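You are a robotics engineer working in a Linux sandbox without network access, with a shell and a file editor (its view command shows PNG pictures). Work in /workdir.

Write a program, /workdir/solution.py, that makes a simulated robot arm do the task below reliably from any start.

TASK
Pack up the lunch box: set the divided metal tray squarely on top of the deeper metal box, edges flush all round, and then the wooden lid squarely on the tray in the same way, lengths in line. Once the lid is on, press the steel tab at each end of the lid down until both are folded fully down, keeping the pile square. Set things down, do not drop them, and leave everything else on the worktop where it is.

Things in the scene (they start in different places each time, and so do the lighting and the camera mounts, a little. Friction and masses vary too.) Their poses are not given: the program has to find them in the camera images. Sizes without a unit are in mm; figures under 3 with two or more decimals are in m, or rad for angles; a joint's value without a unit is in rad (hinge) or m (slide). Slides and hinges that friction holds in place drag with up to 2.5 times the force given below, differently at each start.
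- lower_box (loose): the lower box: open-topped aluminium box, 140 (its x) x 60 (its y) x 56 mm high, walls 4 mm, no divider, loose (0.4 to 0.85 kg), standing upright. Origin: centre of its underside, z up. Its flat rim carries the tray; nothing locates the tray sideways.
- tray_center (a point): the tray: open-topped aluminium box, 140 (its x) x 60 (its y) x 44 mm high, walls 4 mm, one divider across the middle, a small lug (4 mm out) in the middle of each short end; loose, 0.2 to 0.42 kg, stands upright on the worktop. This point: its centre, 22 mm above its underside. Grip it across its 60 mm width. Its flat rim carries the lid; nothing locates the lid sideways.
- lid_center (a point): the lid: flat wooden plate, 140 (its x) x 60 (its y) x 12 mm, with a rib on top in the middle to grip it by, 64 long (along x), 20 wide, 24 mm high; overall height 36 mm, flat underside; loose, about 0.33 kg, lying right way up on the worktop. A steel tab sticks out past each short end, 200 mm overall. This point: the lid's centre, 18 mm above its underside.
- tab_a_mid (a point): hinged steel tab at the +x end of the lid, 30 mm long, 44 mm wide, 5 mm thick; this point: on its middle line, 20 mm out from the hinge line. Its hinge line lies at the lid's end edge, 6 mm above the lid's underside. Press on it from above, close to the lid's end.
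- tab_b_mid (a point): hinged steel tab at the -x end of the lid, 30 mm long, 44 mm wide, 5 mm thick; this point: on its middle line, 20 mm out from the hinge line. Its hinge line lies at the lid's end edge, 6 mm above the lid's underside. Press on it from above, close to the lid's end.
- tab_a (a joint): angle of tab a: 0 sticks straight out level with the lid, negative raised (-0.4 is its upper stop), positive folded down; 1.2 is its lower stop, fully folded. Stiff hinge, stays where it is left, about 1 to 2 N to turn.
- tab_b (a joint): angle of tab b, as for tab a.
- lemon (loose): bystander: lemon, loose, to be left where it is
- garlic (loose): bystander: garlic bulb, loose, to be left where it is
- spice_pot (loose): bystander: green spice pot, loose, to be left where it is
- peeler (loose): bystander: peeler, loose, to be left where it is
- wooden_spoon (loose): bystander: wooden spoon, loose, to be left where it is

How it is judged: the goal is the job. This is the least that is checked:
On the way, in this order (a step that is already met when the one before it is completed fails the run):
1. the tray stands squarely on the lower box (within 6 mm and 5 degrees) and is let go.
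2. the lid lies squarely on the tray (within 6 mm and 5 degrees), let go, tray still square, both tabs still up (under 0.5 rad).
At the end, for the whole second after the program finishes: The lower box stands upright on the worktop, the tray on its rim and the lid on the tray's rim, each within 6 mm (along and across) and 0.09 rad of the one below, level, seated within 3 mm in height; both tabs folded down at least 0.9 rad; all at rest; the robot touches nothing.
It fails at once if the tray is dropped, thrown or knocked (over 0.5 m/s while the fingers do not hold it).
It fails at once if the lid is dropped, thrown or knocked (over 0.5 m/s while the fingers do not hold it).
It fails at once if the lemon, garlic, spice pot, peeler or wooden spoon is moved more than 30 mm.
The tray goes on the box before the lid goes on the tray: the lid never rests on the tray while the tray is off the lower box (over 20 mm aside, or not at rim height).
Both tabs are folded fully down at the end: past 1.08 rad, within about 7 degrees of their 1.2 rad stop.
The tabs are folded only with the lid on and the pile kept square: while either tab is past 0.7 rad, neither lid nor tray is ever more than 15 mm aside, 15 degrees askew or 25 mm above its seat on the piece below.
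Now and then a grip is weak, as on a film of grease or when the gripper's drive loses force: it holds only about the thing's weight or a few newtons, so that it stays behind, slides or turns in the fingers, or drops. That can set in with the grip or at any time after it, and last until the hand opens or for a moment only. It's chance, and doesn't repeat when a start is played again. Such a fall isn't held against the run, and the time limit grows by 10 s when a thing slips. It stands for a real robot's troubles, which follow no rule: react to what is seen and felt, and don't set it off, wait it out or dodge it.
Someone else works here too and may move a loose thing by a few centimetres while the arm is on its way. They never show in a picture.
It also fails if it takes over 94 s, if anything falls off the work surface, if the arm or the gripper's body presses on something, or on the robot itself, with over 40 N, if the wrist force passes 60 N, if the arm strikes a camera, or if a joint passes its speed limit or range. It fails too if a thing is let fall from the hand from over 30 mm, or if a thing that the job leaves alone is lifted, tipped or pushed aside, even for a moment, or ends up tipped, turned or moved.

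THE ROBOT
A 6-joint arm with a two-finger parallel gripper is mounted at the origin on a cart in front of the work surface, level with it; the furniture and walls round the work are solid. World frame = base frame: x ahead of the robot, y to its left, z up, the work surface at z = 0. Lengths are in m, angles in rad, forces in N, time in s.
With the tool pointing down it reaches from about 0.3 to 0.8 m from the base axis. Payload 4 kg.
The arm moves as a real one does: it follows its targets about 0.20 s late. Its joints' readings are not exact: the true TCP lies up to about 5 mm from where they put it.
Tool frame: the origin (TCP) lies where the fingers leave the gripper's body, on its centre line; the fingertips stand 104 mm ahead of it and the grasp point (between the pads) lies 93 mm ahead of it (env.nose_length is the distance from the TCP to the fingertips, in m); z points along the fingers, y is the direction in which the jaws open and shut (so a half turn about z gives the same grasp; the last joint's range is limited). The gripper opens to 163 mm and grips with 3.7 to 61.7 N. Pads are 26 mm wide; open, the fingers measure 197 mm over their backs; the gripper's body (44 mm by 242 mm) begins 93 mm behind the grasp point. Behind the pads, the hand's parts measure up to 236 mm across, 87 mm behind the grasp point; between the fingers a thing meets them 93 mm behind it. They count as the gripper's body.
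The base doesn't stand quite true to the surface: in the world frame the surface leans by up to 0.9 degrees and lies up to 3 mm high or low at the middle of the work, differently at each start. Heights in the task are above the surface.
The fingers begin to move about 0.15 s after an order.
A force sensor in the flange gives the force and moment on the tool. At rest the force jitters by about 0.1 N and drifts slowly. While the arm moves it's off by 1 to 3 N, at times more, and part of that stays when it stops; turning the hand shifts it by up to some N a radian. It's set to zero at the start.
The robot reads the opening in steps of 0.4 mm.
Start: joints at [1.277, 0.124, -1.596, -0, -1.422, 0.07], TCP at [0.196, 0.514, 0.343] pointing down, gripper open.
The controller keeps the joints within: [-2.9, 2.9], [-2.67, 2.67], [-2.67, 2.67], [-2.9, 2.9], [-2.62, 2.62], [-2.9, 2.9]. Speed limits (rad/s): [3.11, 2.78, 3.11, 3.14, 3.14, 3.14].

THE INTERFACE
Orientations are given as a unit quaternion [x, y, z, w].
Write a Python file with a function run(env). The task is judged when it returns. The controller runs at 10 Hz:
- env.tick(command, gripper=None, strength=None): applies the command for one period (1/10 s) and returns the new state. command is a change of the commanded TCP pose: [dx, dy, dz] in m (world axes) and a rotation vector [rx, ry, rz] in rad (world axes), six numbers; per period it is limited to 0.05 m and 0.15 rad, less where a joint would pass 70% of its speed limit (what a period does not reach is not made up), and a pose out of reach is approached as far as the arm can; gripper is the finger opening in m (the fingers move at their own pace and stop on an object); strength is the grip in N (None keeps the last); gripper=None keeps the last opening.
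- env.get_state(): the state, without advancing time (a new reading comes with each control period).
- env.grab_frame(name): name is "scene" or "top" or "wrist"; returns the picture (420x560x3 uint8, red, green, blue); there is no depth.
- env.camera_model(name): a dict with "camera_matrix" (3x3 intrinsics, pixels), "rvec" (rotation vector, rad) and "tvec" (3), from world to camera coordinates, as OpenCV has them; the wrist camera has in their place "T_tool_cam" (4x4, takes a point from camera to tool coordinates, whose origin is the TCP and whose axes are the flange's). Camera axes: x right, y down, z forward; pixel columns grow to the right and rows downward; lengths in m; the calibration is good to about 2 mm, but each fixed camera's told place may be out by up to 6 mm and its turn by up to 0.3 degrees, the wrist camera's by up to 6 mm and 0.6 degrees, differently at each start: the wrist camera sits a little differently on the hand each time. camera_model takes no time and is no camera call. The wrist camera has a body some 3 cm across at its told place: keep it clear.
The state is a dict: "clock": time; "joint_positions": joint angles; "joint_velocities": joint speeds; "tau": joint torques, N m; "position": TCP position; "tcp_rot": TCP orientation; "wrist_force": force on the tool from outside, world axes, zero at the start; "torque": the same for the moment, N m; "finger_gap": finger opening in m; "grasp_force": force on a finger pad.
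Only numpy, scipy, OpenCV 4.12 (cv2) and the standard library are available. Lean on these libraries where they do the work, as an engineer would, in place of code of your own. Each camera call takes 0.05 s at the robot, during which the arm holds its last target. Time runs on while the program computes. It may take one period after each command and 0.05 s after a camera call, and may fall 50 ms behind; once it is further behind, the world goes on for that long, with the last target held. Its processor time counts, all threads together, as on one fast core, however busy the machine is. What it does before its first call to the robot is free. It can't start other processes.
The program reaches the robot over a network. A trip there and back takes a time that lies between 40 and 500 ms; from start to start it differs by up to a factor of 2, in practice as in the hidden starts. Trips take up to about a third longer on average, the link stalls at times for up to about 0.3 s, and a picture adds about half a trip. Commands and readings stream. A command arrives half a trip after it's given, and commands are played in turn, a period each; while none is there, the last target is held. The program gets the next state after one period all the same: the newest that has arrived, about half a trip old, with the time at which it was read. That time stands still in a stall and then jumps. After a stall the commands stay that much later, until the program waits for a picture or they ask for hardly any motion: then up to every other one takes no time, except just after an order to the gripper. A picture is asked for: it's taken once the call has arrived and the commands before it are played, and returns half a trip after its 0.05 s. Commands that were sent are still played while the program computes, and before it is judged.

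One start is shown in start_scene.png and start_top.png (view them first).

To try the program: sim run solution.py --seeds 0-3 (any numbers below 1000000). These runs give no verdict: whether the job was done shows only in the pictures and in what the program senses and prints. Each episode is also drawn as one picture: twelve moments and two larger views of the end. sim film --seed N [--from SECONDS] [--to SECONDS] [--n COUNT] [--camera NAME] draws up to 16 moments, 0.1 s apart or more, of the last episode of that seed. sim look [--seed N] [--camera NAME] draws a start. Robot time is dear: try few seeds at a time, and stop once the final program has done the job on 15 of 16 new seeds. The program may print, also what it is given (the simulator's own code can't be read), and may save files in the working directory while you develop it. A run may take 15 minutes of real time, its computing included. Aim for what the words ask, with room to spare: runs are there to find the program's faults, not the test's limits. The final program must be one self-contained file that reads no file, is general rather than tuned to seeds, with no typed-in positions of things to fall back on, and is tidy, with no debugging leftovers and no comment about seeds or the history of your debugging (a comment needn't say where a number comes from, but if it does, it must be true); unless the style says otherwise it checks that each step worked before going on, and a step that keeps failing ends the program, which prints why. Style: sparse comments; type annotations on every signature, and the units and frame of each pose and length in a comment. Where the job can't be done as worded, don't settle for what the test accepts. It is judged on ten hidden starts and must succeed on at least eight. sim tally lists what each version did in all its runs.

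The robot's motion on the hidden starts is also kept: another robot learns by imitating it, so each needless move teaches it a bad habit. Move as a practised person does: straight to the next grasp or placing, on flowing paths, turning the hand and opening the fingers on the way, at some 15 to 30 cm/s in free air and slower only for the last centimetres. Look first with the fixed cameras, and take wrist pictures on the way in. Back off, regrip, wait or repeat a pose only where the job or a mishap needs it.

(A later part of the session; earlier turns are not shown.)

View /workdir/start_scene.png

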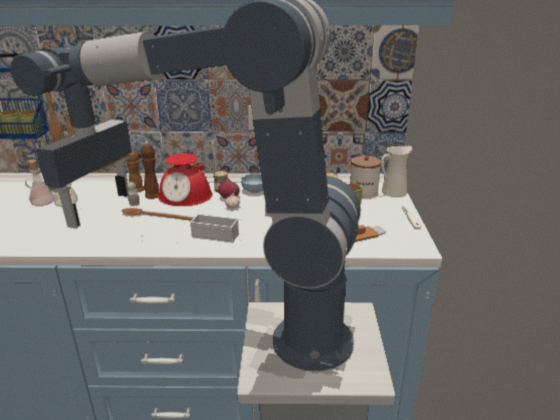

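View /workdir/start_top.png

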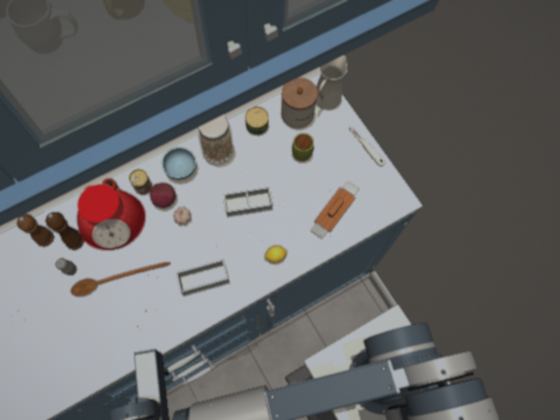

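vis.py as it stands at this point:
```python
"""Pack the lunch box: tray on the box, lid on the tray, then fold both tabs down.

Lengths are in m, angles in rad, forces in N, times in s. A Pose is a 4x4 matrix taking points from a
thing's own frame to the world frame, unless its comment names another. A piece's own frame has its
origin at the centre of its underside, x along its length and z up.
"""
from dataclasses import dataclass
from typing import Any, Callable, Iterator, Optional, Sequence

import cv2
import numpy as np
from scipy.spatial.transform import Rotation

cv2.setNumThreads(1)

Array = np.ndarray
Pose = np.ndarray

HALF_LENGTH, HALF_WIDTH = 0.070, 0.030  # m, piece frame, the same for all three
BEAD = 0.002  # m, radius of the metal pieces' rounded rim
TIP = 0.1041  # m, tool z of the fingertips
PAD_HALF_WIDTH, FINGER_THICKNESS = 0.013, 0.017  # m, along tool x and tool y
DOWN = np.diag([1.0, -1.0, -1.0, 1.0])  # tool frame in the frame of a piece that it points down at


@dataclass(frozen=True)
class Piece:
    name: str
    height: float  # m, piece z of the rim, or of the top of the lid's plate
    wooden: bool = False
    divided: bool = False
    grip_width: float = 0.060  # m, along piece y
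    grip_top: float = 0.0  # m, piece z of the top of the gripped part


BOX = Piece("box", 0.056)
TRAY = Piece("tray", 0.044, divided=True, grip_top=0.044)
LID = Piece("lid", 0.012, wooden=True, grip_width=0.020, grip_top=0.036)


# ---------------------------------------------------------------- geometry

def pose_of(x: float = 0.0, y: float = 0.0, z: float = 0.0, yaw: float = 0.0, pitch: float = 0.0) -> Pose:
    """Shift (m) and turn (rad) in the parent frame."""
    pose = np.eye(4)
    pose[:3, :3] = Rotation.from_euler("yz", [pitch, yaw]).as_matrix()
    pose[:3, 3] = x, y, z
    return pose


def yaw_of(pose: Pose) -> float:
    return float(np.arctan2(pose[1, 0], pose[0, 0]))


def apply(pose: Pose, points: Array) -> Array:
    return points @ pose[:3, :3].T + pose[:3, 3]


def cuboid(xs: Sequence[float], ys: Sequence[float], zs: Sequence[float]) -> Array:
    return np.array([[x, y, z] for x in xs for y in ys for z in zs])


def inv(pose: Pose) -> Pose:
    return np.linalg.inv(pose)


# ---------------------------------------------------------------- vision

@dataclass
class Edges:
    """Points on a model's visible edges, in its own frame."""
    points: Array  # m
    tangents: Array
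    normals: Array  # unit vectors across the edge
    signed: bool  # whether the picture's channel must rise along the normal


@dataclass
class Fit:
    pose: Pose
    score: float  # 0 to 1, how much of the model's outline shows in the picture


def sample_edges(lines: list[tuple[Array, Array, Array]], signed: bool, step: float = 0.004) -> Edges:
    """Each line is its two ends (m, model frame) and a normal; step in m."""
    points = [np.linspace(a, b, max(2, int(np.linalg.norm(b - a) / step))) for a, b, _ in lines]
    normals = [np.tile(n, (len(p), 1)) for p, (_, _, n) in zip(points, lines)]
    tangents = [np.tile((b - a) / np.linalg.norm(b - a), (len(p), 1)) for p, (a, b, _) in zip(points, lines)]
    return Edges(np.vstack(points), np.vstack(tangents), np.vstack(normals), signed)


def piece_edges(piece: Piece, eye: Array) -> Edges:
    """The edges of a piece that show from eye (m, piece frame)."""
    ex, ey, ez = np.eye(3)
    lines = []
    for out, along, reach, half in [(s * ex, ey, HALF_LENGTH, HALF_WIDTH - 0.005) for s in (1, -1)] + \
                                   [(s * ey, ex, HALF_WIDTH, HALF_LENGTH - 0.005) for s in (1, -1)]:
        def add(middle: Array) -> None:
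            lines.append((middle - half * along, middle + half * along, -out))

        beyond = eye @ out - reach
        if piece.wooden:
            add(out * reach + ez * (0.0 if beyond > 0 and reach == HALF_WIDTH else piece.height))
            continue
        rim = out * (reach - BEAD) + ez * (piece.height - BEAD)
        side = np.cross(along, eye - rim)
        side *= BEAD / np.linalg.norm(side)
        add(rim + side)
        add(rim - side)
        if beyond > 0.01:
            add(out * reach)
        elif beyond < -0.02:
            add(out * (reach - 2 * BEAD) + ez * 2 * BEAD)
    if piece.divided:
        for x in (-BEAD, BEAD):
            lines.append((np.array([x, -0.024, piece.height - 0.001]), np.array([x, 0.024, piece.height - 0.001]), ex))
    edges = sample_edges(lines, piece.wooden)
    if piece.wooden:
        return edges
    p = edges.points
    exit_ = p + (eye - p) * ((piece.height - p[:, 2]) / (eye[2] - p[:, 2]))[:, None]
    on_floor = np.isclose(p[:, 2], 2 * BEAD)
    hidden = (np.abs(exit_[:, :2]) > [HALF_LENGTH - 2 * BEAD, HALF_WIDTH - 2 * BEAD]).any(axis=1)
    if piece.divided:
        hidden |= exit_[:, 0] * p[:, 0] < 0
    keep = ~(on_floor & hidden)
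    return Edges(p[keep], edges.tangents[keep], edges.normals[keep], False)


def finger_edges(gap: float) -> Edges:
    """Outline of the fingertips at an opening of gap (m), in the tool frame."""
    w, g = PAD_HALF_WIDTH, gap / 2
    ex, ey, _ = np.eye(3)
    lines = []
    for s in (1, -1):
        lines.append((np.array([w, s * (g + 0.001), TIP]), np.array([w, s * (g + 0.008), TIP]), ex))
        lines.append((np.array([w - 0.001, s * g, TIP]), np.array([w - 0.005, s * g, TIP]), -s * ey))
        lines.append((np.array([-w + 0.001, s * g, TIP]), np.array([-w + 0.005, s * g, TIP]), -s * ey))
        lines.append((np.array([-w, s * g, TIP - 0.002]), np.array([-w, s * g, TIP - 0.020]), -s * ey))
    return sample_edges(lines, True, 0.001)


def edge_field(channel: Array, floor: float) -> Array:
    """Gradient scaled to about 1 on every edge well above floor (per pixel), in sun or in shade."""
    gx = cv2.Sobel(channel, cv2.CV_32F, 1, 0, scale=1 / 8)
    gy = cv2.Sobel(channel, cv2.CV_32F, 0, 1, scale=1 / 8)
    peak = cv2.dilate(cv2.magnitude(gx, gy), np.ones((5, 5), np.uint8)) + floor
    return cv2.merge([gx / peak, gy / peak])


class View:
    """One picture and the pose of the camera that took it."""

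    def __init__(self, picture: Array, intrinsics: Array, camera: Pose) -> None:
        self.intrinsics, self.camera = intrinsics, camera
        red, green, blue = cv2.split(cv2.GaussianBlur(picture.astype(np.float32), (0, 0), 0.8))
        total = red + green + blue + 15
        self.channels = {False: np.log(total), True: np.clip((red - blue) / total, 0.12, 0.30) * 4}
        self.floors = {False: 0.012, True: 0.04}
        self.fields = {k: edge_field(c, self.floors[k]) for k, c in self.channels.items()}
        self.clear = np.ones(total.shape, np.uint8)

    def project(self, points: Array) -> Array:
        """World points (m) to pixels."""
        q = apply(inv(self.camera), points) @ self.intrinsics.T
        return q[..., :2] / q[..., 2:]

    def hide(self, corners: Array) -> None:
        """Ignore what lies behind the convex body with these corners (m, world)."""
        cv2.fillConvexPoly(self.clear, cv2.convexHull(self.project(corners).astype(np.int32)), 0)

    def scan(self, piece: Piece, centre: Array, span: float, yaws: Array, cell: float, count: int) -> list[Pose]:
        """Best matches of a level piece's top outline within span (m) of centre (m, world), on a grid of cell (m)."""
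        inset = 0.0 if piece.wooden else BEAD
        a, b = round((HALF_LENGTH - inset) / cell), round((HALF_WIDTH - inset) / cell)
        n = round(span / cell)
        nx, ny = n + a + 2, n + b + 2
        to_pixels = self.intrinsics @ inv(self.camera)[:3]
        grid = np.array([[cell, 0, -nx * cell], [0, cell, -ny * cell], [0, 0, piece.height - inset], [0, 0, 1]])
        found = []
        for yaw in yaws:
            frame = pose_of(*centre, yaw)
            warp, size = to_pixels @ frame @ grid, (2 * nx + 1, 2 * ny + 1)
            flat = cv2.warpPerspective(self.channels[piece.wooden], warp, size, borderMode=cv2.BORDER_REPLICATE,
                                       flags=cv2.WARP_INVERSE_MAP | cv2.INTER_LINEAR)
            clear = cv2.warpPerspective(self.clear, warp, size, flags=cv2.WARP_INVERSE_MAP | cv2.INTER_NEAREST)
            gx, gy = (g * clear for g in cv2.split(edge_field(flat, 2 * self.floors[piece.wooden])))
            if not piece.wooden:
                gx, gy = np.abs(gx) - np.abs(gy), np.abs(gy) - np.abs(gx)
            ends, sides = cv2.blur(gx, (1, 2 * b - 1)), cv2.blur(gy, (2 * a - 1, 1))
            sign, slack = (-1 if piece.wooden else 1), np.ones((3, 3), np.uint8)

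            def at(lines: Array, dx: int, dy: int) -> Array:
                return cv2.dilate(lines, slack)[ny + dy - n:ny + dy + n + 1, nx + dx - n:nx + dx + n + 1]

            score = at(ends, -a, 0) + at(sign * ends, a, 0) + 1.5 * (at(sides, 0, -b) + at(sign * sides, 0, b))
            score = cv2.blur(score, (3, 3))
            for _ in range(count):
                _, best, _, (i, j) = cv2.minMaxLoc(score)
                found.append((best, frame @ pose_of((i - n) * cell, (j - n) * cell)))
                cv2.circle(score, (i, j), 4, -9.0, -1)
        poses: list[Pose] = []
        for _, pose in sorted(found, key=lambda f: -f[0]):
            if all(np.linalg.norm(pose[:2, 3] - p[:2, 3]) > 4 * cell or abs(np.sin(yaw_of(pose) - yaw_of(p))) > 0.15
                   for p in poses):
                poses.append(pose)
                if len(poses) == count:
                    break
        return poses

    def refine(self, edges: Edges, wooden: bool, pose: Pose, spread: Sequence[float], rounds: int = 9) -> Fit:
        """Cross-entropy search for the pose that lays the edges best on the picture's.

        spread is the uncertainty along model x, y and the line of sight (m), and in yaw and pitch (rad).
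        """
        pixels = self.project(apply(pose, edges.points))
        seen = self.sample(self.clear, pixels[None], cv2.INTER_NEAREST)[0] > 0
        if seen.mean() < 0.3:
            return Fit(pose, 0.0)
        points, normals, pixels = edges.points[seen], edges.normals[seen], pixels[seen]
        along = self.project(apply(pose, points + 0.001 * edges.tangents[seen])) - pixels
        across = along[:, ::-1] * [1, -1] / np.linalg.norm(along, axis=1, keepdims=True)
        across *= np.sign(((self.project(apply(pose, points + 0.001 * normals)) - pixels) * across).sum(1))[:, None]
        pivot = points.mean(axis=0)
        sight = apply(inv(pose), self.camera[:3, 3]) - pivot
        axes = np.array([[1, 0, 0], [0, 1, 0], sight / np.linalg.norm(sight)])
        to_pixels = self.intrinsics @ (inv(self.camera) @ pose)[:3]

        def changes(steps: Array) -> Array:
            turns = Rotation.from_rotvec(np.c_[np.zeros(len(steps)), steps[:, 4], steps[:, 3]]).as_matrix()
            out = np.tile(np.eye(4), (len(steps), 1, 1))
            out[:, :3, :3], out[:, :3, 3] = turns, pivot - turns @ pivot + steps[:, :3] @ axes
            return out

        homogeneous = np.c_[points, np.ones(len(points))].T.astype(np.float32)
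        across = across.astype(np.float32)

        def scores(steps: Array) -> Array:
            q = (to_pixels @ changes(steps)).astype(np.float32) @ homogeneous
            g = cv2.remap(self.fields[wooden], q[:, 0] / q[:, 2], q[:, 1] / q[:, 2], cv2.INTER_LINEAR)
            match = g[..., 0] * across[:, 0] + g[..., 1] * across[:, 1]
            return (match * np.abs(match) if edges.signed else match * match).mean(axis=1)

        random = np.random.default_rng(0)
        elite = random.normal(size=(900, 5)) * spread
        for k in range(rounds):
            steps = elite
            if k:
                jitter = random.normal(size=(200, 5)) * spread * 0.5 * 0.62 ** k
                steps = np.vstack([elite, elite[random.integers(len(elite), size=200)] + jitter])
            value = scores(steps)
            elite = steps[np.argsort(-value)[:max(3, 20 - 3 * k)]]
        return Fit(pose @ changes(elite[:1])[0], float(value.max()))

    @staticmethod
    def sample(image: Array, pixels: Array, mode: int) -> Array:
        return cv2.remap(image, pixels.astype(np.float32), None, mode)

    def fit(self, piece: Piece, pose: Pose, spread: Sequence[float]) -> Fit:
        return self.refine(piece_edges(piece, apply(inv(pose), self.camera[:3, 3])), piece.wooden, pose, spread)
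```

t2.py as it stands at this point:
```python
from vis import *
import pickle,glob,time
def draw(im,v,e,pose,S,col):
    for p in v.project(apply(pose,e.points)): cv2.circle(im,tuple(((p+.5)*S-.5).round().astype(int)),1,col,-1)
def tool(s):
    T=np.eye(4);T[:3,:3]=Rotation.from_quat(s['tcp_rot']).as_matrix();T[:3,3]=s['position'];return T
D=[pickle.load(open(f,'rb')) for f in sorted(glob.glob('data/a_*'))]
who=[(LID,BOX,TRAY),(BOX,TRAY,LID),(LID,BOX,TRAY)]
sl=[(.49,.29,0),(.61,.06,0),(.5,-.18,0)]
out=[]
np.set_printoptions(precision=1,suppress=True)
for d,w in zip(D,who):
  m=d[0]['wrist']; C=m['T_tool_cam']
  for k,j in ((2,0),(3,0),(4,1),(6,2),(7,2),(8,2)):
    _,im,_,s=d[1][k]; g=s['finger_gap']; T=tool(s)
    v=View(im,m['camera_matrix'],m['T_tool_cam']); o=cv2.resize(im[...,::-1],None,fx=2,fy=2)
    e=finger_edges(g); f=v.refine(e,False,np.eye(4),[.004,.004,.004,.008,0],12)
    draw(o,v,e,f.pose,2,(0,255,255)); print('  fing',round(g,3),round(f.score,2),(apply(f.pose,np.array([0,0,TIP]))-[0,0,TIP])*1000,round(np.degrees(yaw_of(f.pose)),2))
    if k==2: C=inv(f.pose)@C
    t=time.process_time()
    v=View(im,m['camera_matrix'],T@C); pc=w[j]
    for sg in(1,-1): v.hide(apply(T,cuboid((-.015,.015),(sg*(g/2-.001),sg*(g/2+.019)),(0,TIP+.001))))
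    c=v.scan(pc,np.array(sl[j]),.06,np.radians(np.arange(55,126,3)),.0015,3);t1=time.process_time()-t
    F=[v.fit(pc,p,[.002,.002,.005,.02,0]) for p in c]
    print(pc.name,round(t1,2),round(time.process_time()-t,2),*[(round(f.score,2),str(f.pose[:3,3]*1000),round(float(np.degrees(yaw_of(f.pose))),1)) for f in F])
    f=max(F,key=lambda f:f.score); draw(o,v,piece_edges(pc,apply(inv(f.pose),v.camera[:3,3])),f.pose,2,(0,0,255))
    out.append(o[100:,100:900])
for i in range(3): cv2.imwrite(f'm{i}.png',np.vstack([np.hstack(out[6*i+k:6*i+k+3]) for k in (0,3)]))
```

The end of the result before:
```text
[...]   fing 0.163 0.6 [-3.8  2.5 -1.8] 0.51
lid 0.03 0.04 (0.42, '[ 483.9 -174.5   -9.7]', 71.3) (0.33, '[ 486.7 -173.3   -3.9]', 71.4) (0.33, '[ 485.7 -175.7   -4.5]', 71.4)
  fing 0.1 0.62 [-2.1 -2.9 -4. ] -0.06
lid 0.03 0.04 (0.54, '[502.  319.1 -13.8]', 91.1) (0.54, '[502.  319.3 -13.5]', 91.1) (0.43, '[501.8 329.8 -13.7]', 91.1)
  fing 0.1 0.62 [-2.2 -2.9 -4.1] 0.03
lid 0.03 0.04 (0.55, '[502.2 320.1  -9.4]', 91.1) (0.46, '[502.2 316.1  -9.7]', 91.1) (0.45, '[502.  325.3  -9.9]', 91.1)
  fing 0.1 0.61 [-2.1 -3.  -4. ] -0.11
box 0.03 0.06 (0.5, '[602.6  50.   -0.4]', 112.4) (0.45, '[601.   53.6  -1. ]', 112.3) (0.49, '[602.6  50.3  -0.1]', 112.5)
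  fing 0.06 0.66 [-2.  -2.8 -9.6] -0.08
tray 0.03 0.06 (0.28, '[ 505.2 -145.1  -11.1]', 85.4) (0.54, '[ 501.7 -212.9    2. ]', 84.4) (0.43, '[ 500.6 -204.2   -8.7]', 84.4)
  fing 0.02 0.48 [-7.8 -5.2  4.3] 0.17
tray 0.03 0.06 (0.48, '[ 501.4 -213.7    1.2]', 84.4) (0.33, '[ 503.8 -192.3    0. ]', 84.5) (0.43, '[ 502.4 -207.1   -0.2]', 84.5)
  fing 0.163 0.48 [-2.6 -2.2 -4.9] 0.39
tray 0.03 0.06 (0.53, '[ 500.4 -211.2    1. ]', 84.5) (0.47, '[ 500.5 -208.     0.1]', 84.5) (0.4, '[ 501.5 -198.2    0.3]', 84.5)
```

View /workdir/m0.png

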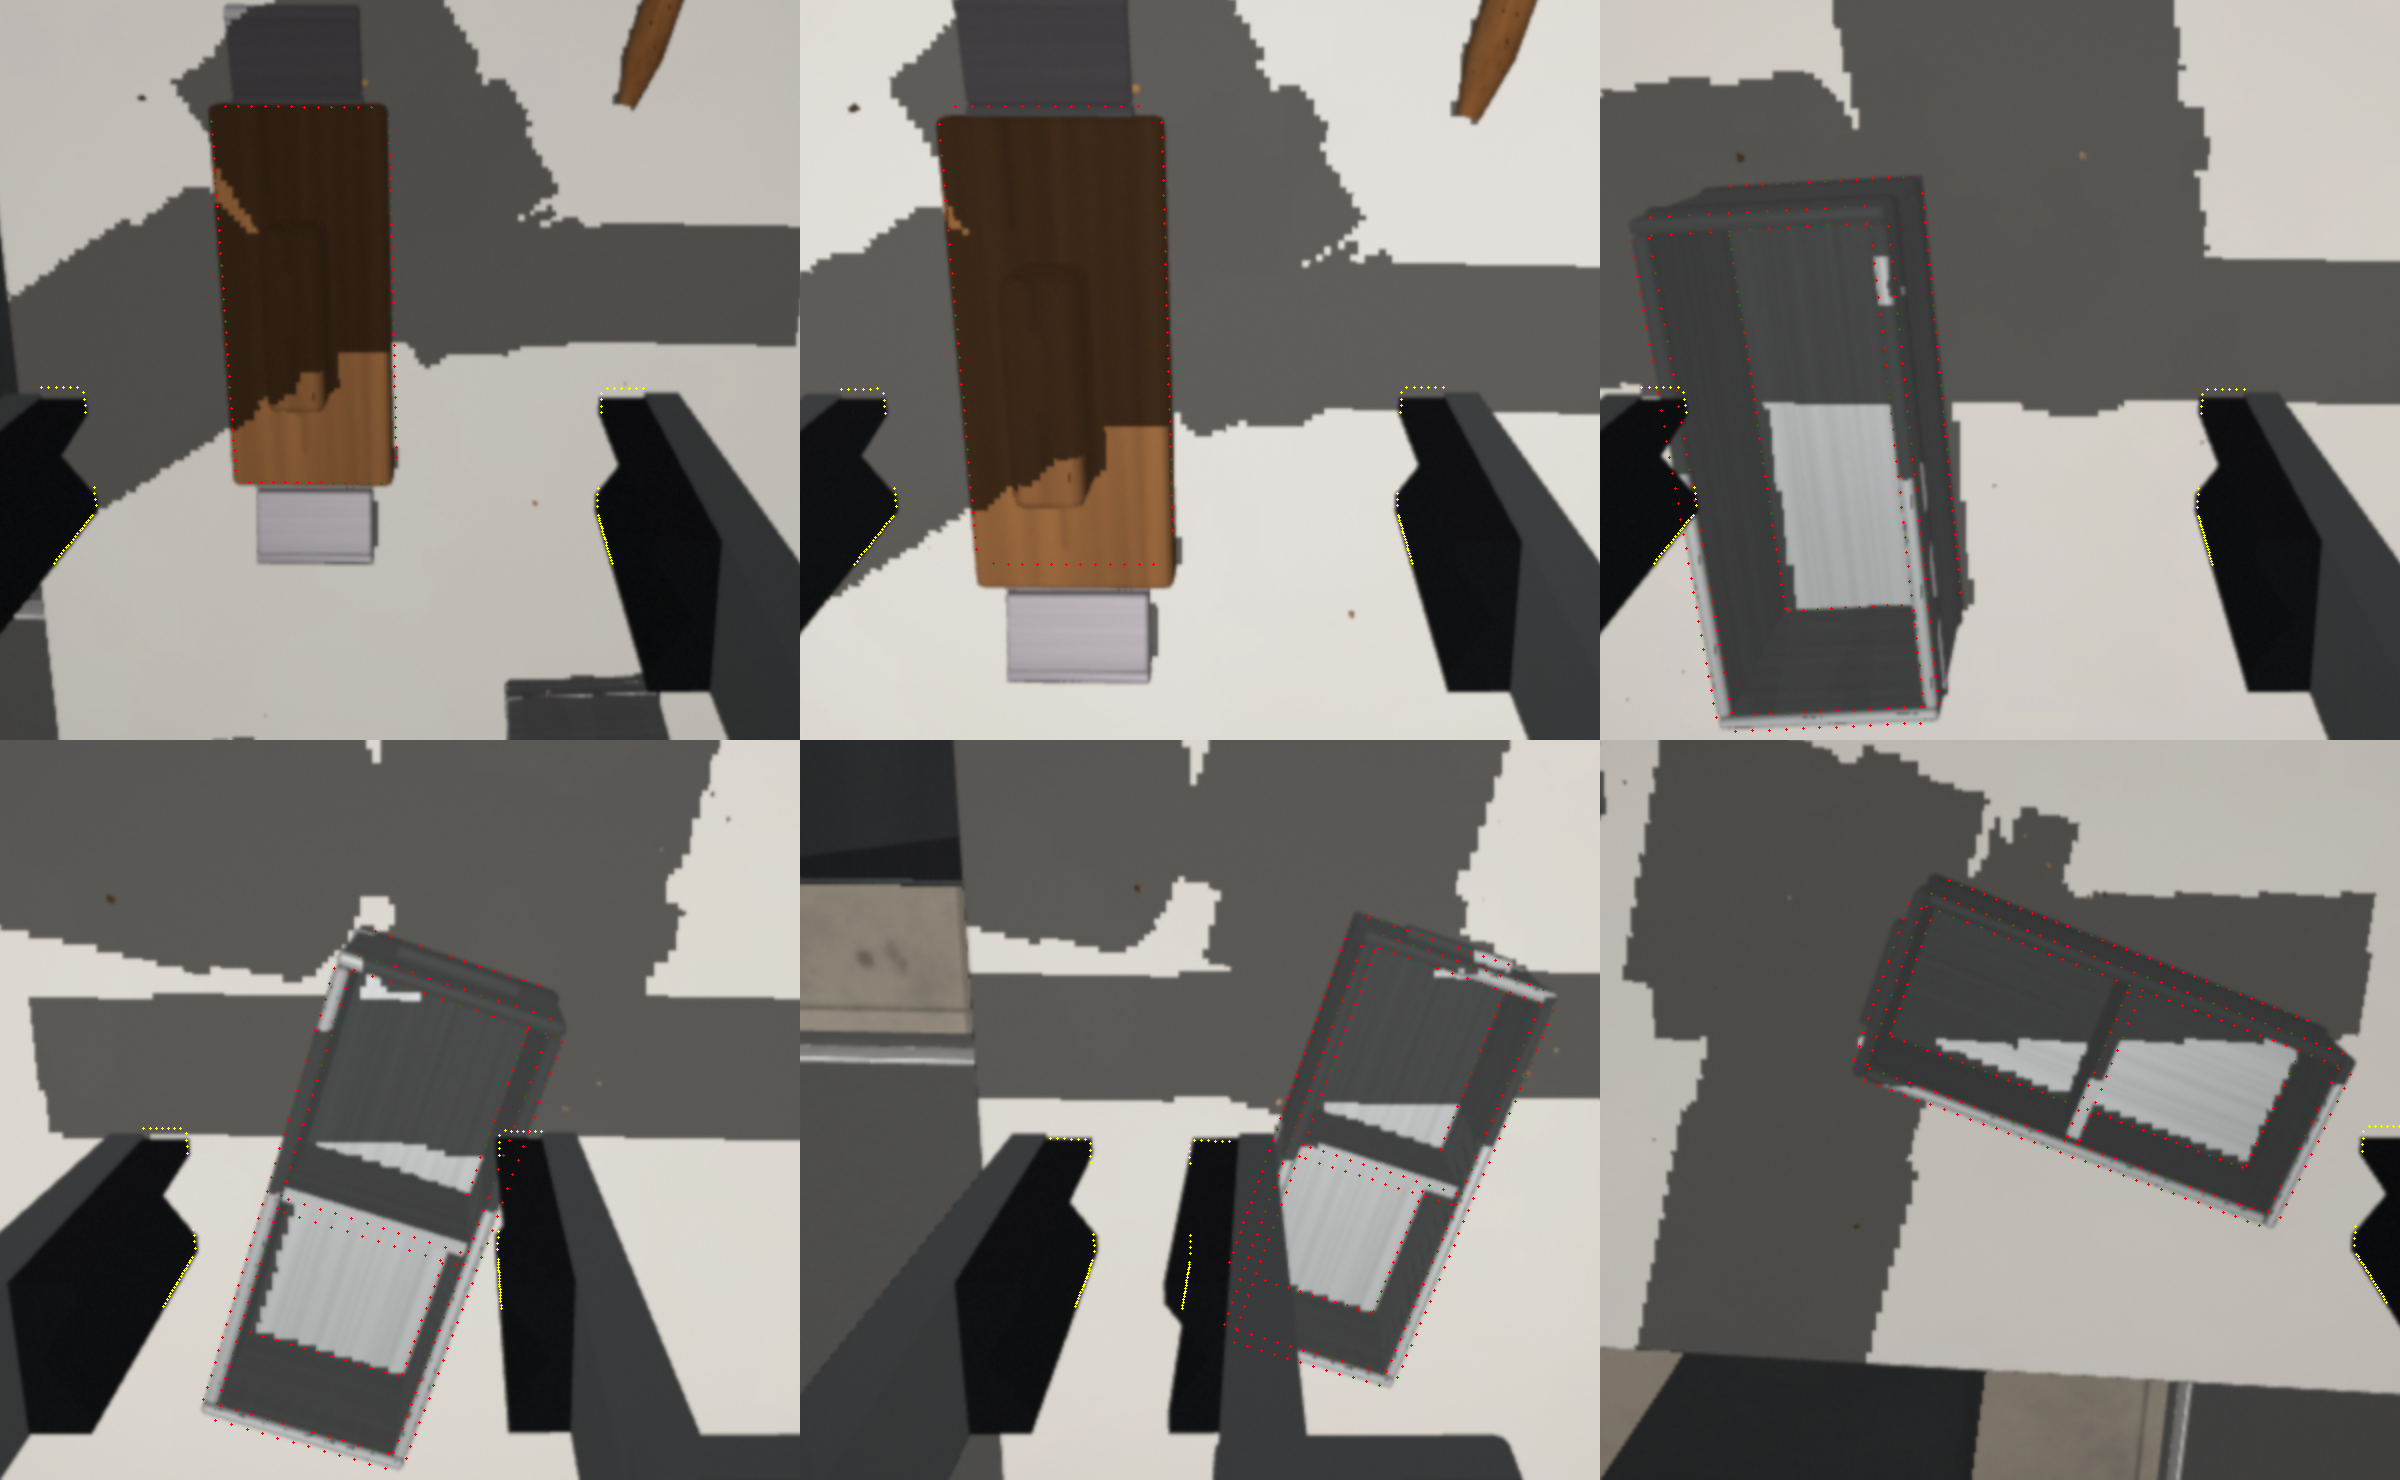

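```bash
cd /workdir; cat > t3.py <<'E'
from vis import *
import pickle,glob,time
def tool(s):
    T=np.eye(4);T[:3,:3]=Rotation.from_quat(s['tcp_rot']).as_matrix();T[:3,3]=s['position'];return T
D=[pickle.load(open(f,'rb')) for f in sorted(glob.glob('data/a_*'))]
def rect(d,k,pose,z,shift):
    m=d[0]['wrist'];_,im,_,s=d[1][k]; C=pose_of(*(-np.array(shift)/1000))@m['T_tool_cam']; cam=tool(s)@C
    c=.0002; W=m['camera_matrix']@inv(cam)[:3]@pose@np.array([[c,0,-.11],[0,-c,.045],[0,0,z],[0,0,1]])
    o=cv2.warpPerspective((255*(im[...,::-1]/220).clip(0,1)**.6).astype('u1'),W,(1100,450),flags=cv2.WARP_INVERSE_MAP|cv2.INTER_CUBIC)
    for x in(-70,-66,0,66,70): cv2.line(o,(550+5*x,0),(550+5*x,60),(0,0,255));cv2.line(o,(550+5*x,200),(550+5*x,250),(0,0,255))
    for y in(-30,-26,26,30): 
        for a in (150,400,650,900):cv2.line(o,(a,225+5*y),(a+50,225+5*y),(0,0,255))
    cv2.putText(o,str((apply(inv(pose),cam[:3,3])*1000).round()),(0,440),0,.7,(255,0,0))
    return o
P=lambda x,y,z,a:pose_of(x/1e3,y/1e3,z/1e3,np.radians(a))
s=[(.7,1.3,-5.6),(-3.7,2.3,-1.7),(-2.1,-2.9,-4)]
o=[rect(D[2],2,P(502,321,-1,91.1),.012,s[2]),rect(D[2],3,P(502,321,-1,91.1),.012,s[2]),
rect(D[1],6,P(484.5,-175,-2,71.1),.012,s[1]),rect(D[1],8,P(484.5,-175,-2,71.1),.012,s[1]),
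rect(D[1],3,P(487.8,284.1,1.9,68.4),.054,s[1]),rect(D[1],4,P(640.3,62.7,4,66.2),.042,s[1]),
rect(D[2],8,P(500.4,-211.2,1,84.5),.042,s[2]),rect(D[2],6,P(501.7,-212.9,2,84.5),.042,s[2])]
cv2.imwrite('z.png',np.vstack([np.hstack(o[k:k+2]) for k in (0,2,4,6)]))
E
python3 t3.py
```

View /workdir/z.png

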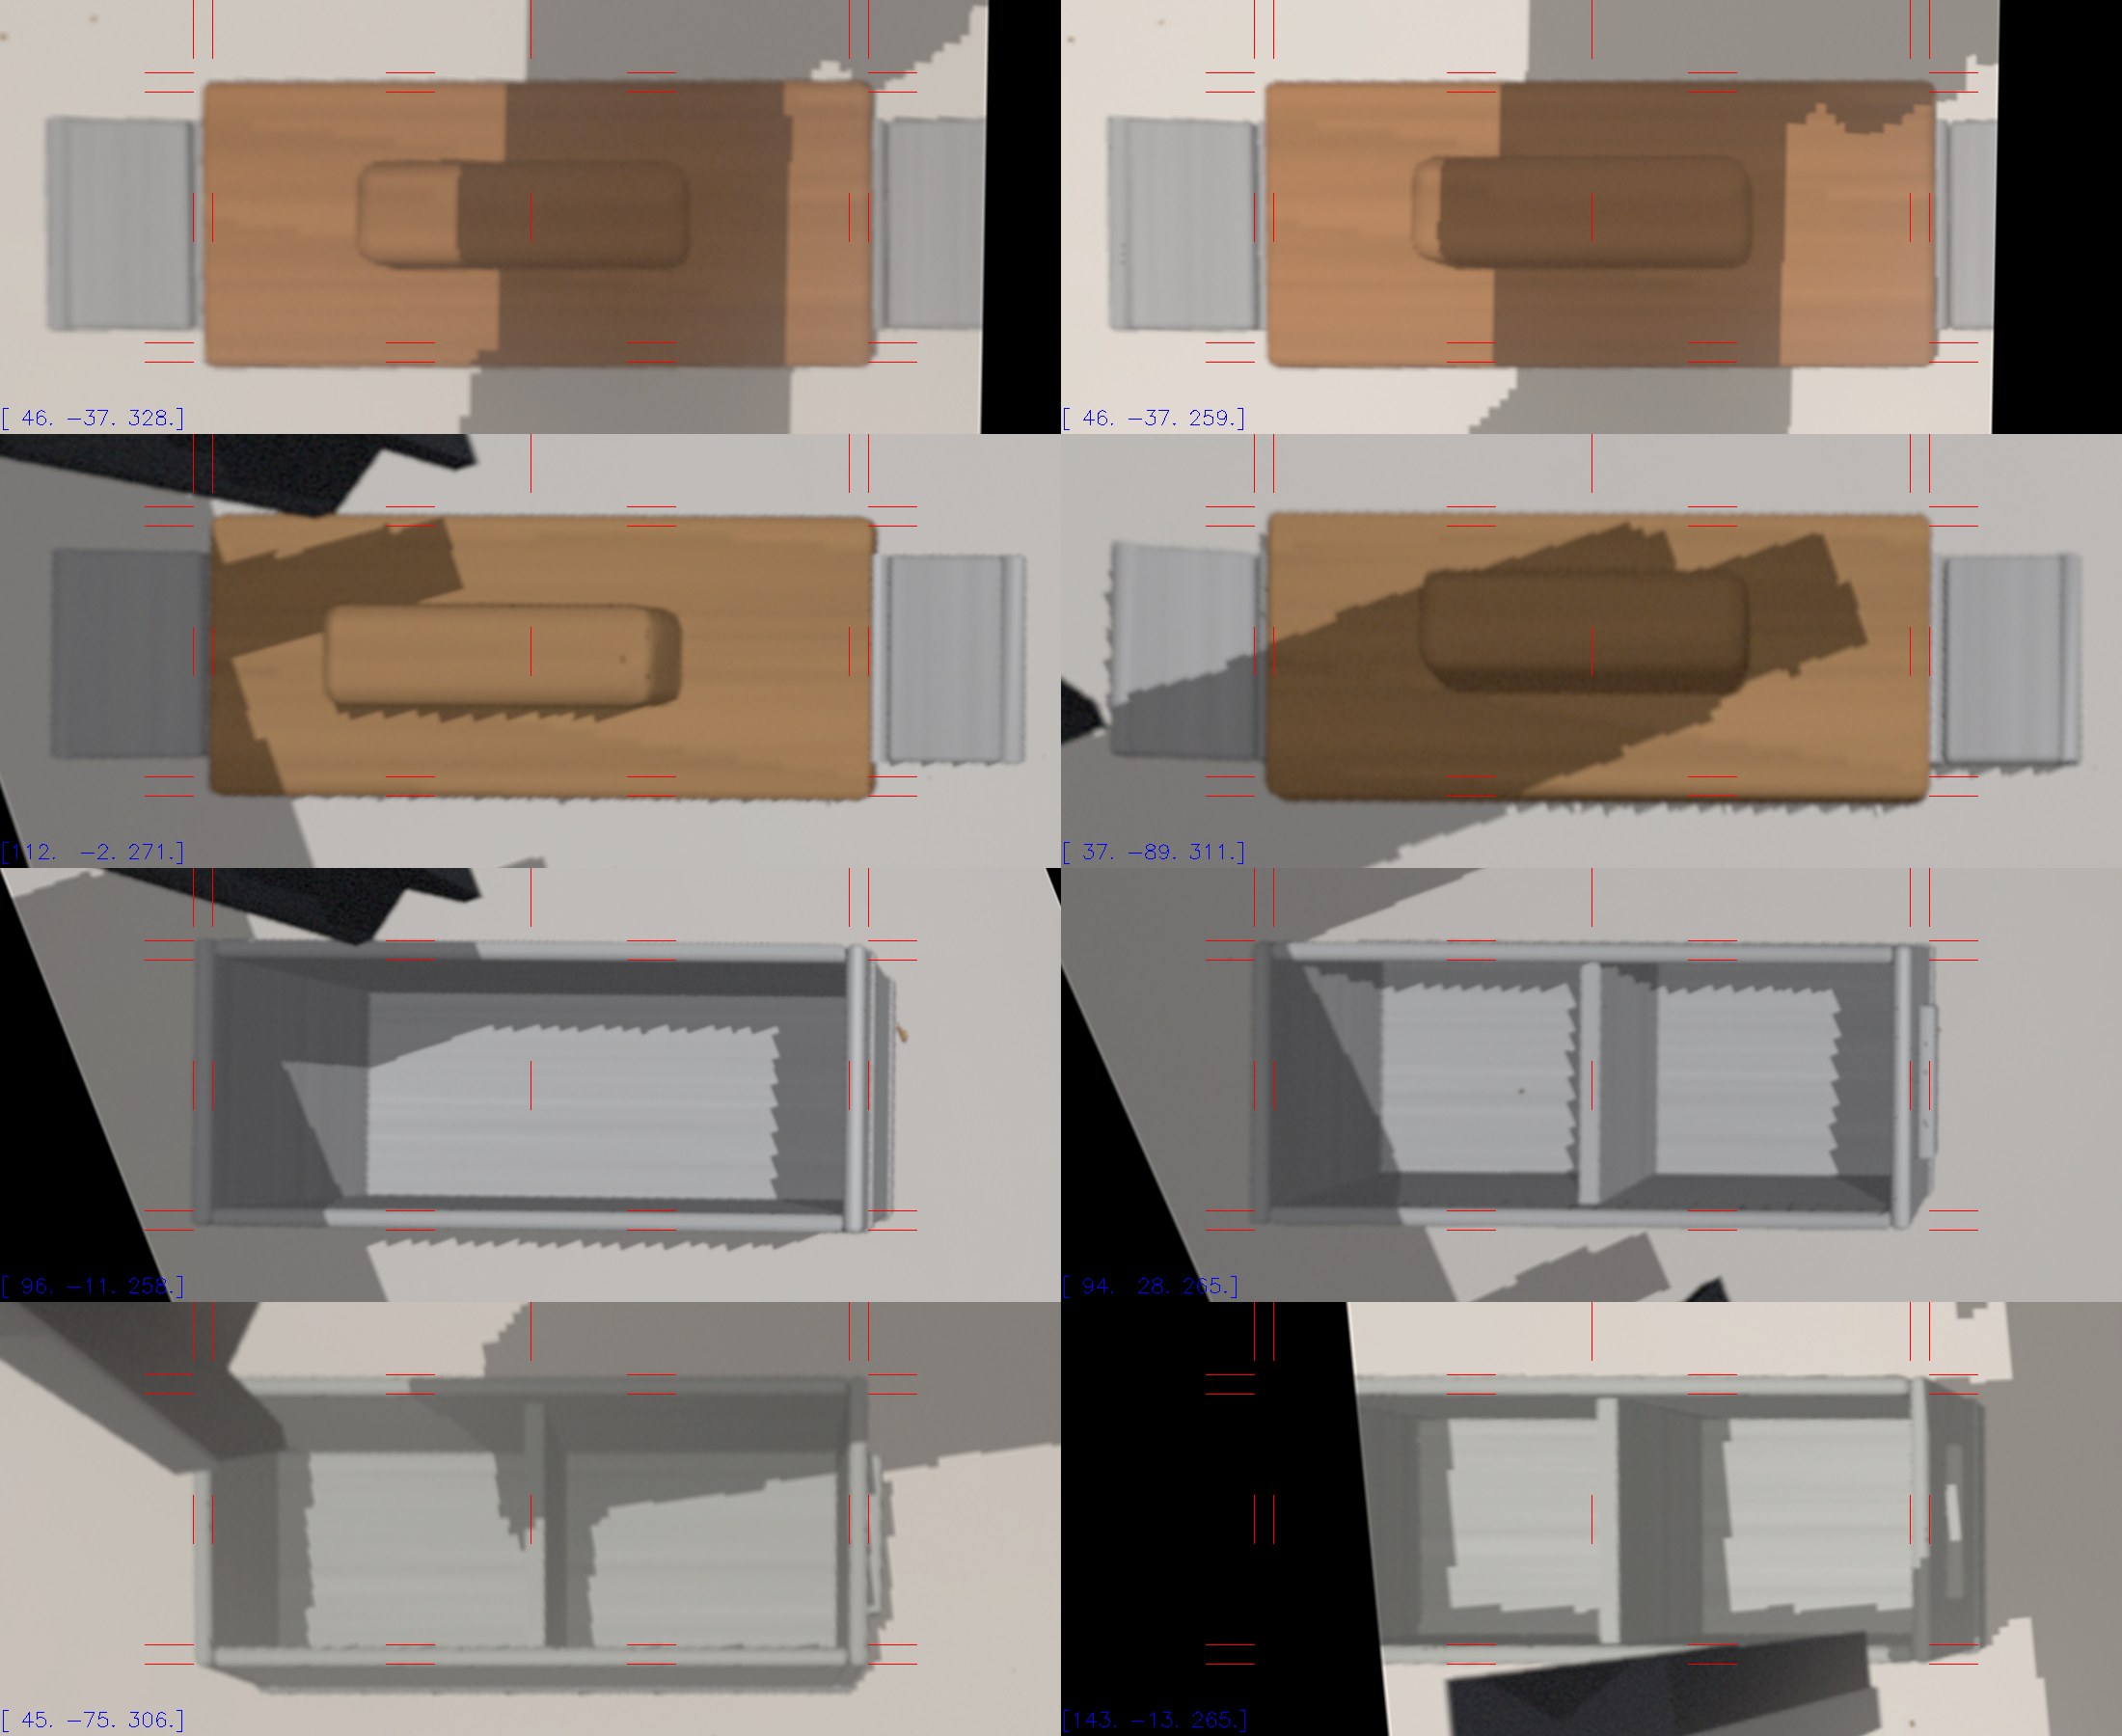

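```bash
cd /workdir; python3 - <<'E'
s=open('vis.py').read()
s=s.replace("from scipy.spatial","from scipy.optimize import differential_evolution\nfrom scipy.spatial")
a=s.index("        random = np.random.default_rng(0)");b=s.index("    @staticmethod")
s=s[:a]+'''        best = differential_evolution(lambda steps: -scores(steps.T), [(-s, s) for s in spread], "randtobest1bin",
                                      maxiter=rounds, popsize=25, tol=0.004, mutation=(0.4, 0.9), recombination=0.9,
                                      seed=0, polish=False, updating="deferred", vectorized=True)
        return Fit(pose @ changes(best.x[None])[0], -float(best.fun))

'''+s[b:]
s=s.replace("rounds: int = 9","rounds: int = 35")
s=s.replace("(match * np.abs(match) if edges.signed else match * match)","(match if edges.signed else np.abs(match))")
s=s.replace("step: float = 0.004","count: int = 18").replace("max(2, int(np.linalg.norm(b - a) / step))","count").replace("True, 0.001)","True, 6)")
s=s.replace("piece.height - 0.001","0.038")
s=s.replace("np.clip((red - blue) / total, 0.12, 0.30) * 4","np.clip(np.log((red + 5) / (blue + 5)), 0.2, 1.0)").replace("True: 0.04","True: 0.03")
s=s.replace("    w, g = PAD_HALF_WIDTH, gap / 2","    w, g = 0.012, gap / 2")
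open('vis.py','w').write(s)
s=open('t2.py').read()
s=s.replace("[.004,.004,.004,.008,0],12","[.009,.009,.009,.02,0]").replace("[.002,.002,.005,.02,0]","[.005,.004,.012,.04,0]")
open('t2.py','w').write(s)
E
OMP_NUM_THREADS=1 python3 t2.py
```

View /workdir/m0.png

```text
Traceback (most recent call last):
TypeError: View.refine.<locals>.<lambda>() takes 1 positional argument but 15 were given

The above exception was the direct cause of the following exception:

Traceback (most recent call last):
TypeError: The map-like callable must be of the form f(func, iterable)

The above exception was the direct cause of the following exception:

Traceback (most recent call last):
  File "/workdir/t2.py", line 17, in <module>
    e=finger_edges(g); f=v.refine(e,False,np.eye(4),[.009,.009,.009,.02,0])
                         ~~~~~~~~^^^^^^^^^^^^^^^^^^^^^^^^^^^^^^^^^^^^^^^^^^
  File "/workdir/vis.py", line 245, in refine
    best = differential_evolution(lambda steps: -scores(steps.T), [(-s, s) for s in spread], "randtobest1bin",
RuntimeError: The map-like callable must be of the form f(func, iterable), returning a sequence of numbers the same length as 'iterable'
```

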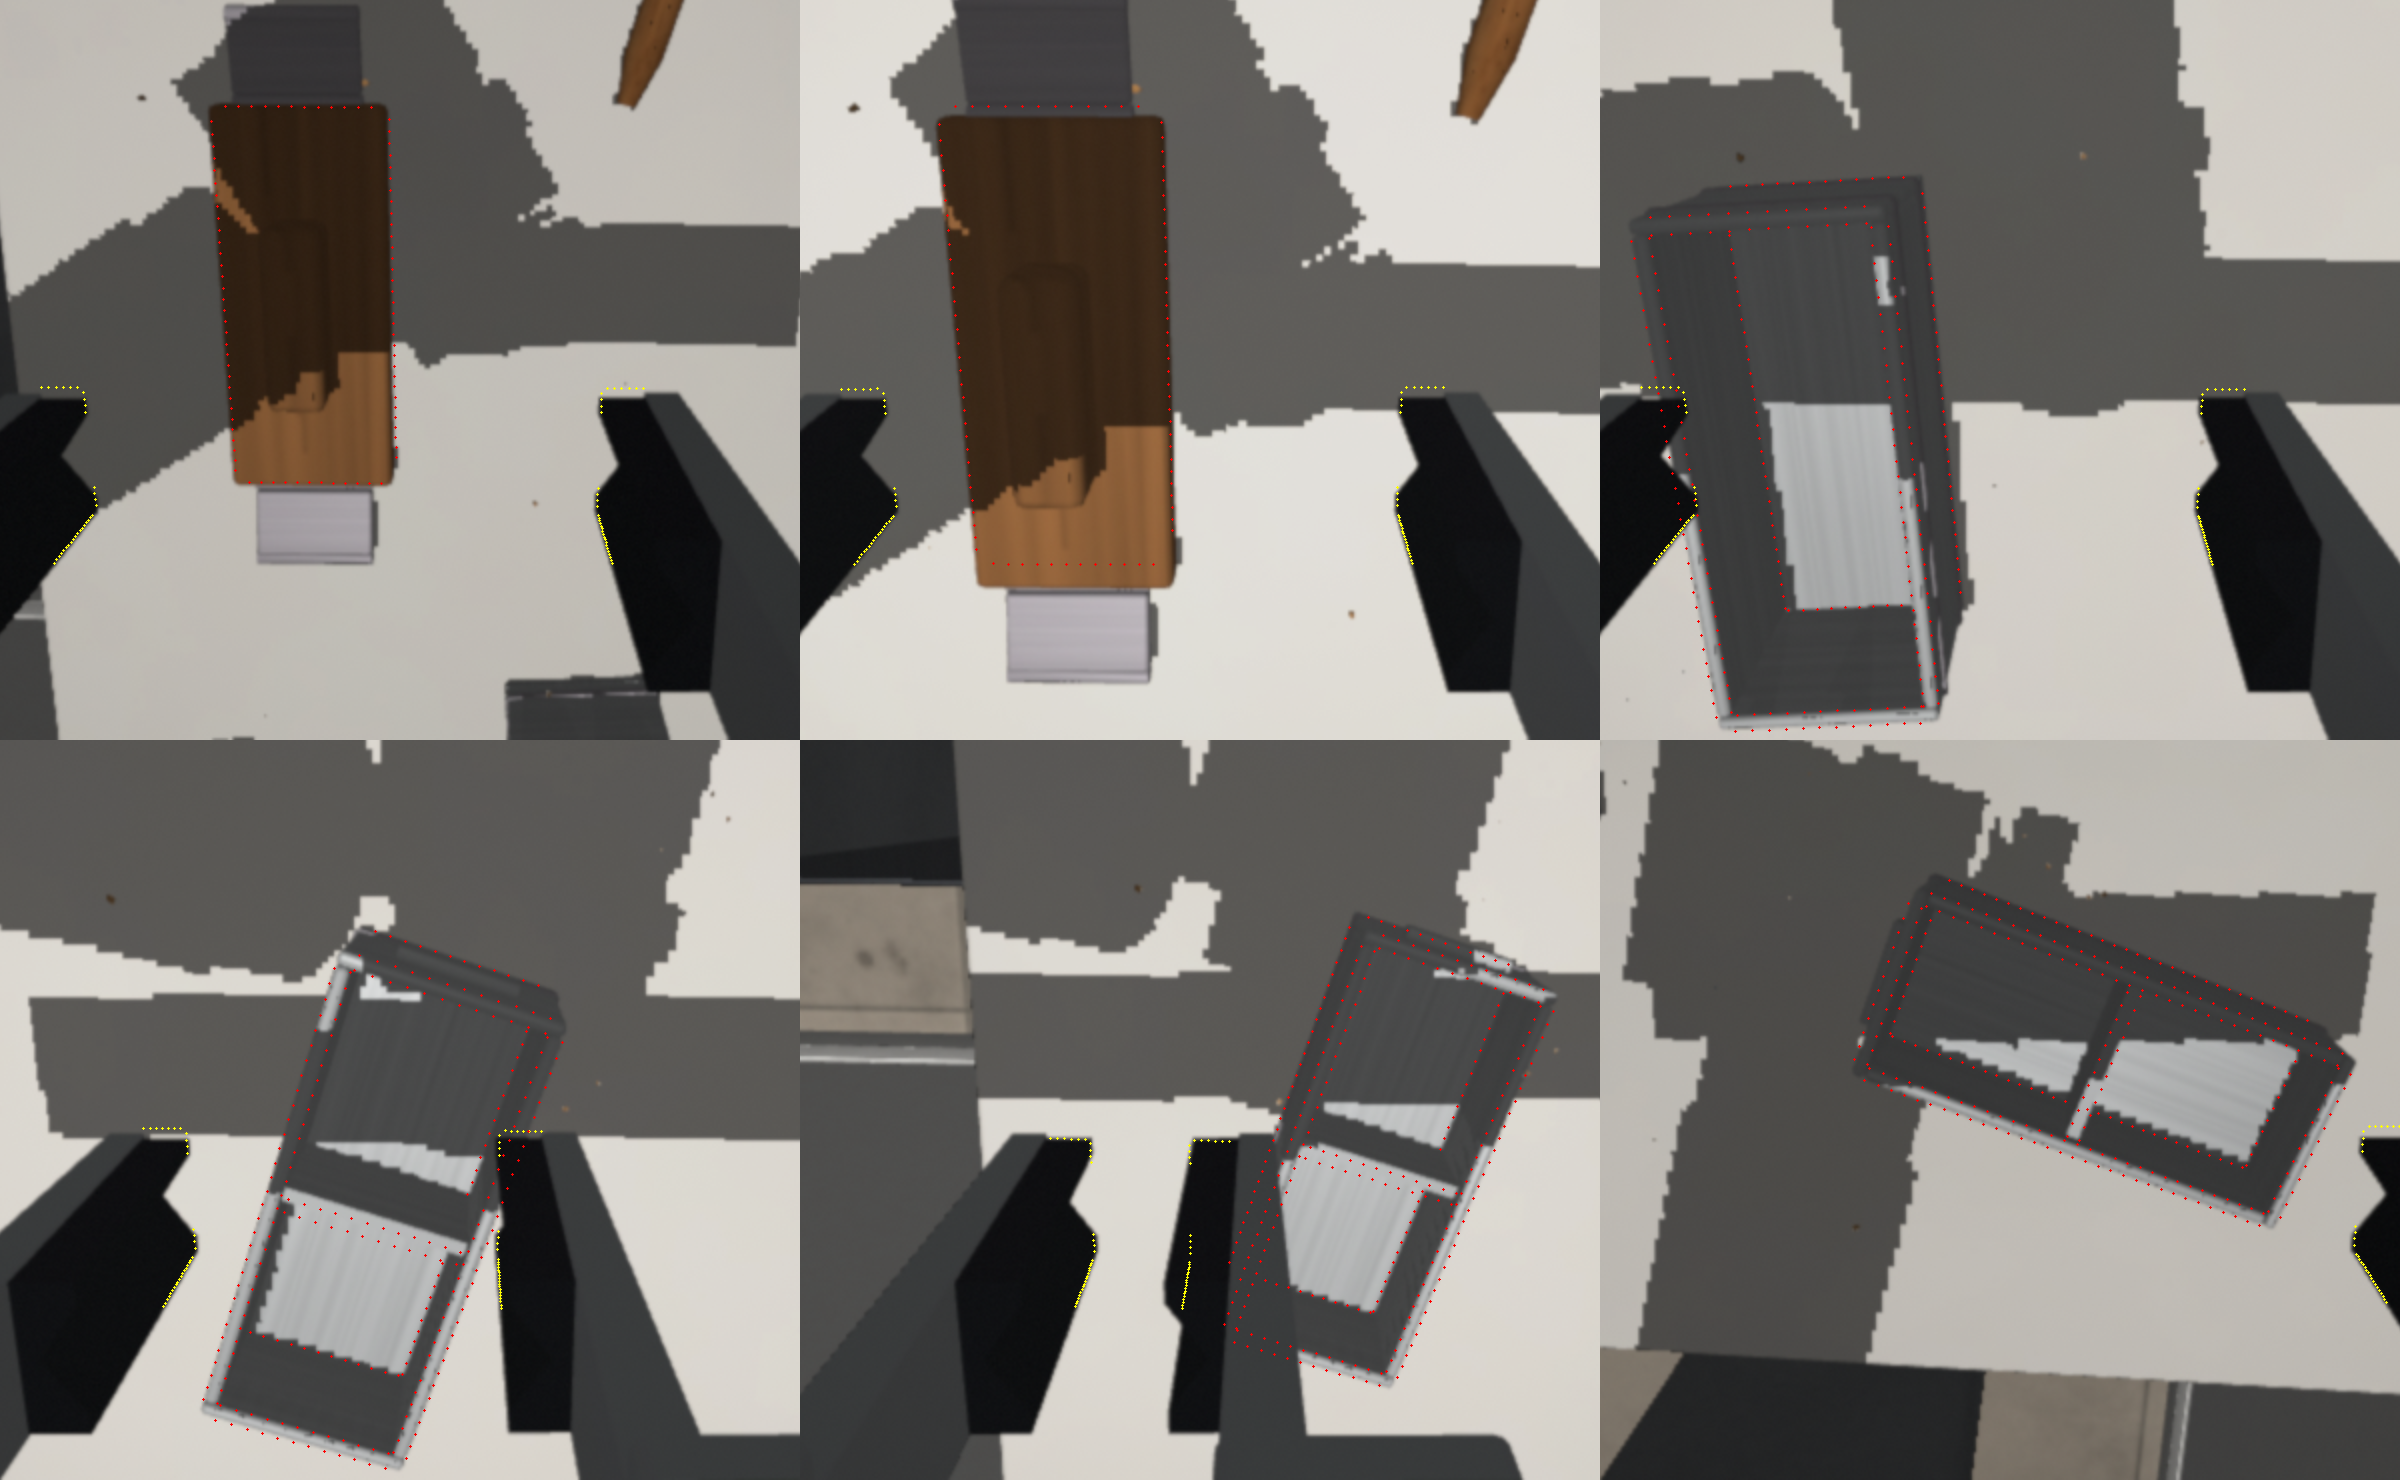

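```bash
cd /workdir; python3 - <<'E'
s=open('vis.py').read()
s=s.replace('spread], "randtobest1bin",\n                                      maxiter','spread],\n                                      strategy="randtobest1bin", maxiter')
a=s.index("        total = red + green");b=s.index("        self.clear = np.ones")
s=s[:a]+'''        total = red + green + blue
        neutral = np.median((red[::8, ::8] + 1) / (blue[::8, ::8] + 1))
        self.channels = {False: total, True: np.maximum(red - 1.1 * float(neutral) * blue, 0)}
        self.fields = {k: edge_field(c, total) for k, c in self.channels.items()}
'''+s[b:]
s=s.replace("def edge_field(channel: Array, floor: float)","def edge_field(channel: Array, brightness: Array)").replace("np.uint8)) + floor","np.uint8)) + 0.006 * brightness + 0.8")
s=s.replace("edge_field(flat, 2 * self.floors[piece.wooden])","edge_field(flat, 2 * flat)")
open('vis.py','w').write(s)
E
OMP_NUM_THREADS=1 python3 t2.py
```

```text
  fing 0.1 0.83 [-0.8  1.  -4.5] -0.07
lid 0.03 0.09 (0.7, '[475.8 280.9  -8. ]', 89.7) (0.64, '[475.6 280.9  -9.8]', 89.9) (0.41, '[476.3 281.5   4.2]', 89.7)
  fing 0.1 0.82 [-0.6  1.1 -4.6] -0.21
lid 0.03 0.1 (0.65, '[476.6 281.5  -5.4]', 89.9) (0.62, '[475.3 278.3 -10.6]', 89.9) (0.42, '[479.  284.9  -0. ]', 89.9)
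  fing 0.1 0.8 [-0.7  1.  -4.5] -0.2
box 0.03 0.1 (0.67, '[586.2  52.5  -0.6]', 93.0) (0.44, '[595.2  52.9  -0.6]', 93.1) (0.63, '[585.8  52.4  -0.6]', 93.2)
  fing 0.06 0.83 [-0.7  1.2 -5. ] -0.05
tray 0.03 0.11 (0.63, '[ 499.5 -185.2   -3.2]', 71.4) (0.51, '[ 501.6 -178.1    1.7]', 71.4) (0.53, '[ 500.4 -185.6   -3.6]', 70.2)
  fing 0.02 0.63 [-2.2  0.4 -0.7] -0.7
tray 0.03 0.09 (0.62, '[ 499.4 -186.2   -3.8]', 71.5) (0.53, '[ 500.8 -182.8   -5.1]', 71.6) (0.63, '[ 499.4 -186.2   -4.1]', 71.5)
  fing 0.163 0.79 [-0.6  1.  -4.9] -0.18
tray 0.03 0.09 (0.62, '[ 499.7 -184.5   -3.2]', 71.7) (0.62, '[ 499.8 -184.5   -3.2]', 71.7) (0.33, '[ 502.9 -172.8   -5.8]', 71.7)
  fing 0.1 0.85 [-5.3  2.1 -0.9] 0.31
box 0.03 0.1 (0.72, '[487.9 284.4   1.1]', 68.1) (0.63, '[491.5 282.8   0.4]', 68.0) (0.6, '[489.8 288.3   6.1]', 68.2)
  fing 0.1 0.79 [-5.3  2.1 -1. ] 0.34
box 0.03 0.1 (0.73, '[488.1 285.8   2.9]', 68.3) (0.59, '[491.4 284.4   2.7]', 68.2) (0.58, '[484.6 287.2   2.9]', 68.0)
  fing 0.1 0.84 [-5.3  2.1 -0.8] 0.32
tray 0.03 0.1 (0.72, '[639.7  62.1   3.1]', 66.2) (0.72, '[639.7  62.1   3. ]', 66.2) (0.68, '[639.9  60.1  -0.2]', 65.9)
  fing 0.06 0.83 [-5.2  2.1 -1.3] 0.38
lid 0.03 0.09 (0.79, '[ 485.5 -174.4   -7.5]', 71.0) (0.67, '[ 485.6 -174.4   -9.4]', 71.0) (0.44, '[ 485.  -173.1   -1.4]', 71.0)
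  fing 0.02 0.59 [-5.6  1.9 -0. ] -0.02
lid 0.03 0.09 (0.79, '[ 487.  -175.4  -11.5]', 70.8) (0.75, '[ 487.1 -175.1  -11.5]', 70.8) (0.44, '[ 490.1 -166.4  -11.5]', 70.9)
  fing 0.163 0.82 [-5.3  2.3 -1. ] 0.34
lid 0.03 0.08 (0.65, '[ 484.6 -174.2   -8.5]', 71.1) (0.65, '[ 484.5 -174.1   -8.6]', 71.1) (0.41, '[ 489.7 -177.2    4.7]', 71.2)
  fing 0.1 0.84 [-3.5 -3.1 -3. ] -0.34
lid 0.03 0.08 (0.79, '[503.2 323.1  -5.3]', 90.9) (0.72, '[503.  323.5  -6.1]', 90.8) (0.6, '[502.5 320.4 -11.3]', 90.9)
  fing 0.1 0.84 [-3.4 -3.1 -3. ] -0.33
lid 0.03 0.08 (0.77, '[503.2 323.7  -3.4]', 90.8) (0.68, '[502.9 322.5  -5.6]', 90.9) (0.41, '[502.9 315.2  -6.1]', 90.8)
  fing 0.1 0.82 [-3.4 -3.1 -3.1] -0.34
box 0.03 0.09 (0.68, '[602.6  51.5   0.5]', 112.0) (0.68, '[602.6  51.7   0.9]', 112.0) (0.57, '[601.   54.8  -0.1]', 112.2)
  fing 0.06 0.85 [-3.4 -3.1 -3. ] -0.36
tray 0.03 0.09 (0.41, '[ 507.5 -142.8   -0.7]', 84.7) (0.48, '[ 502.6 -200.3    2.3]', 84.2) (0.69, '[ 501.3 -211.8    1.8]', 84.3)
  fing 0.02 0.59 [-5.8 -4.2  2.8] -0.65
tray 0.03 0.1 (0.63, '[ 501.6 -212.8    1.4]', 84.2) (0.37, '[ 504.1 -189.3    0.2]', 84.4) (0.52, '[ 502.2 -209.2    0.2]', 84.3)
  fing 0.163 0.69 [-3.5 -3.1 -3. ] -0.25
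tray 0.03 0.1 (0.73, '[ 501.4 -211.4    2.2]', 84.3) (0.59, '[ 501.4 -212.3    2.4]', 84.1) (0.37, '[ 503.3 -193.6    2.2]', 84.1)
```

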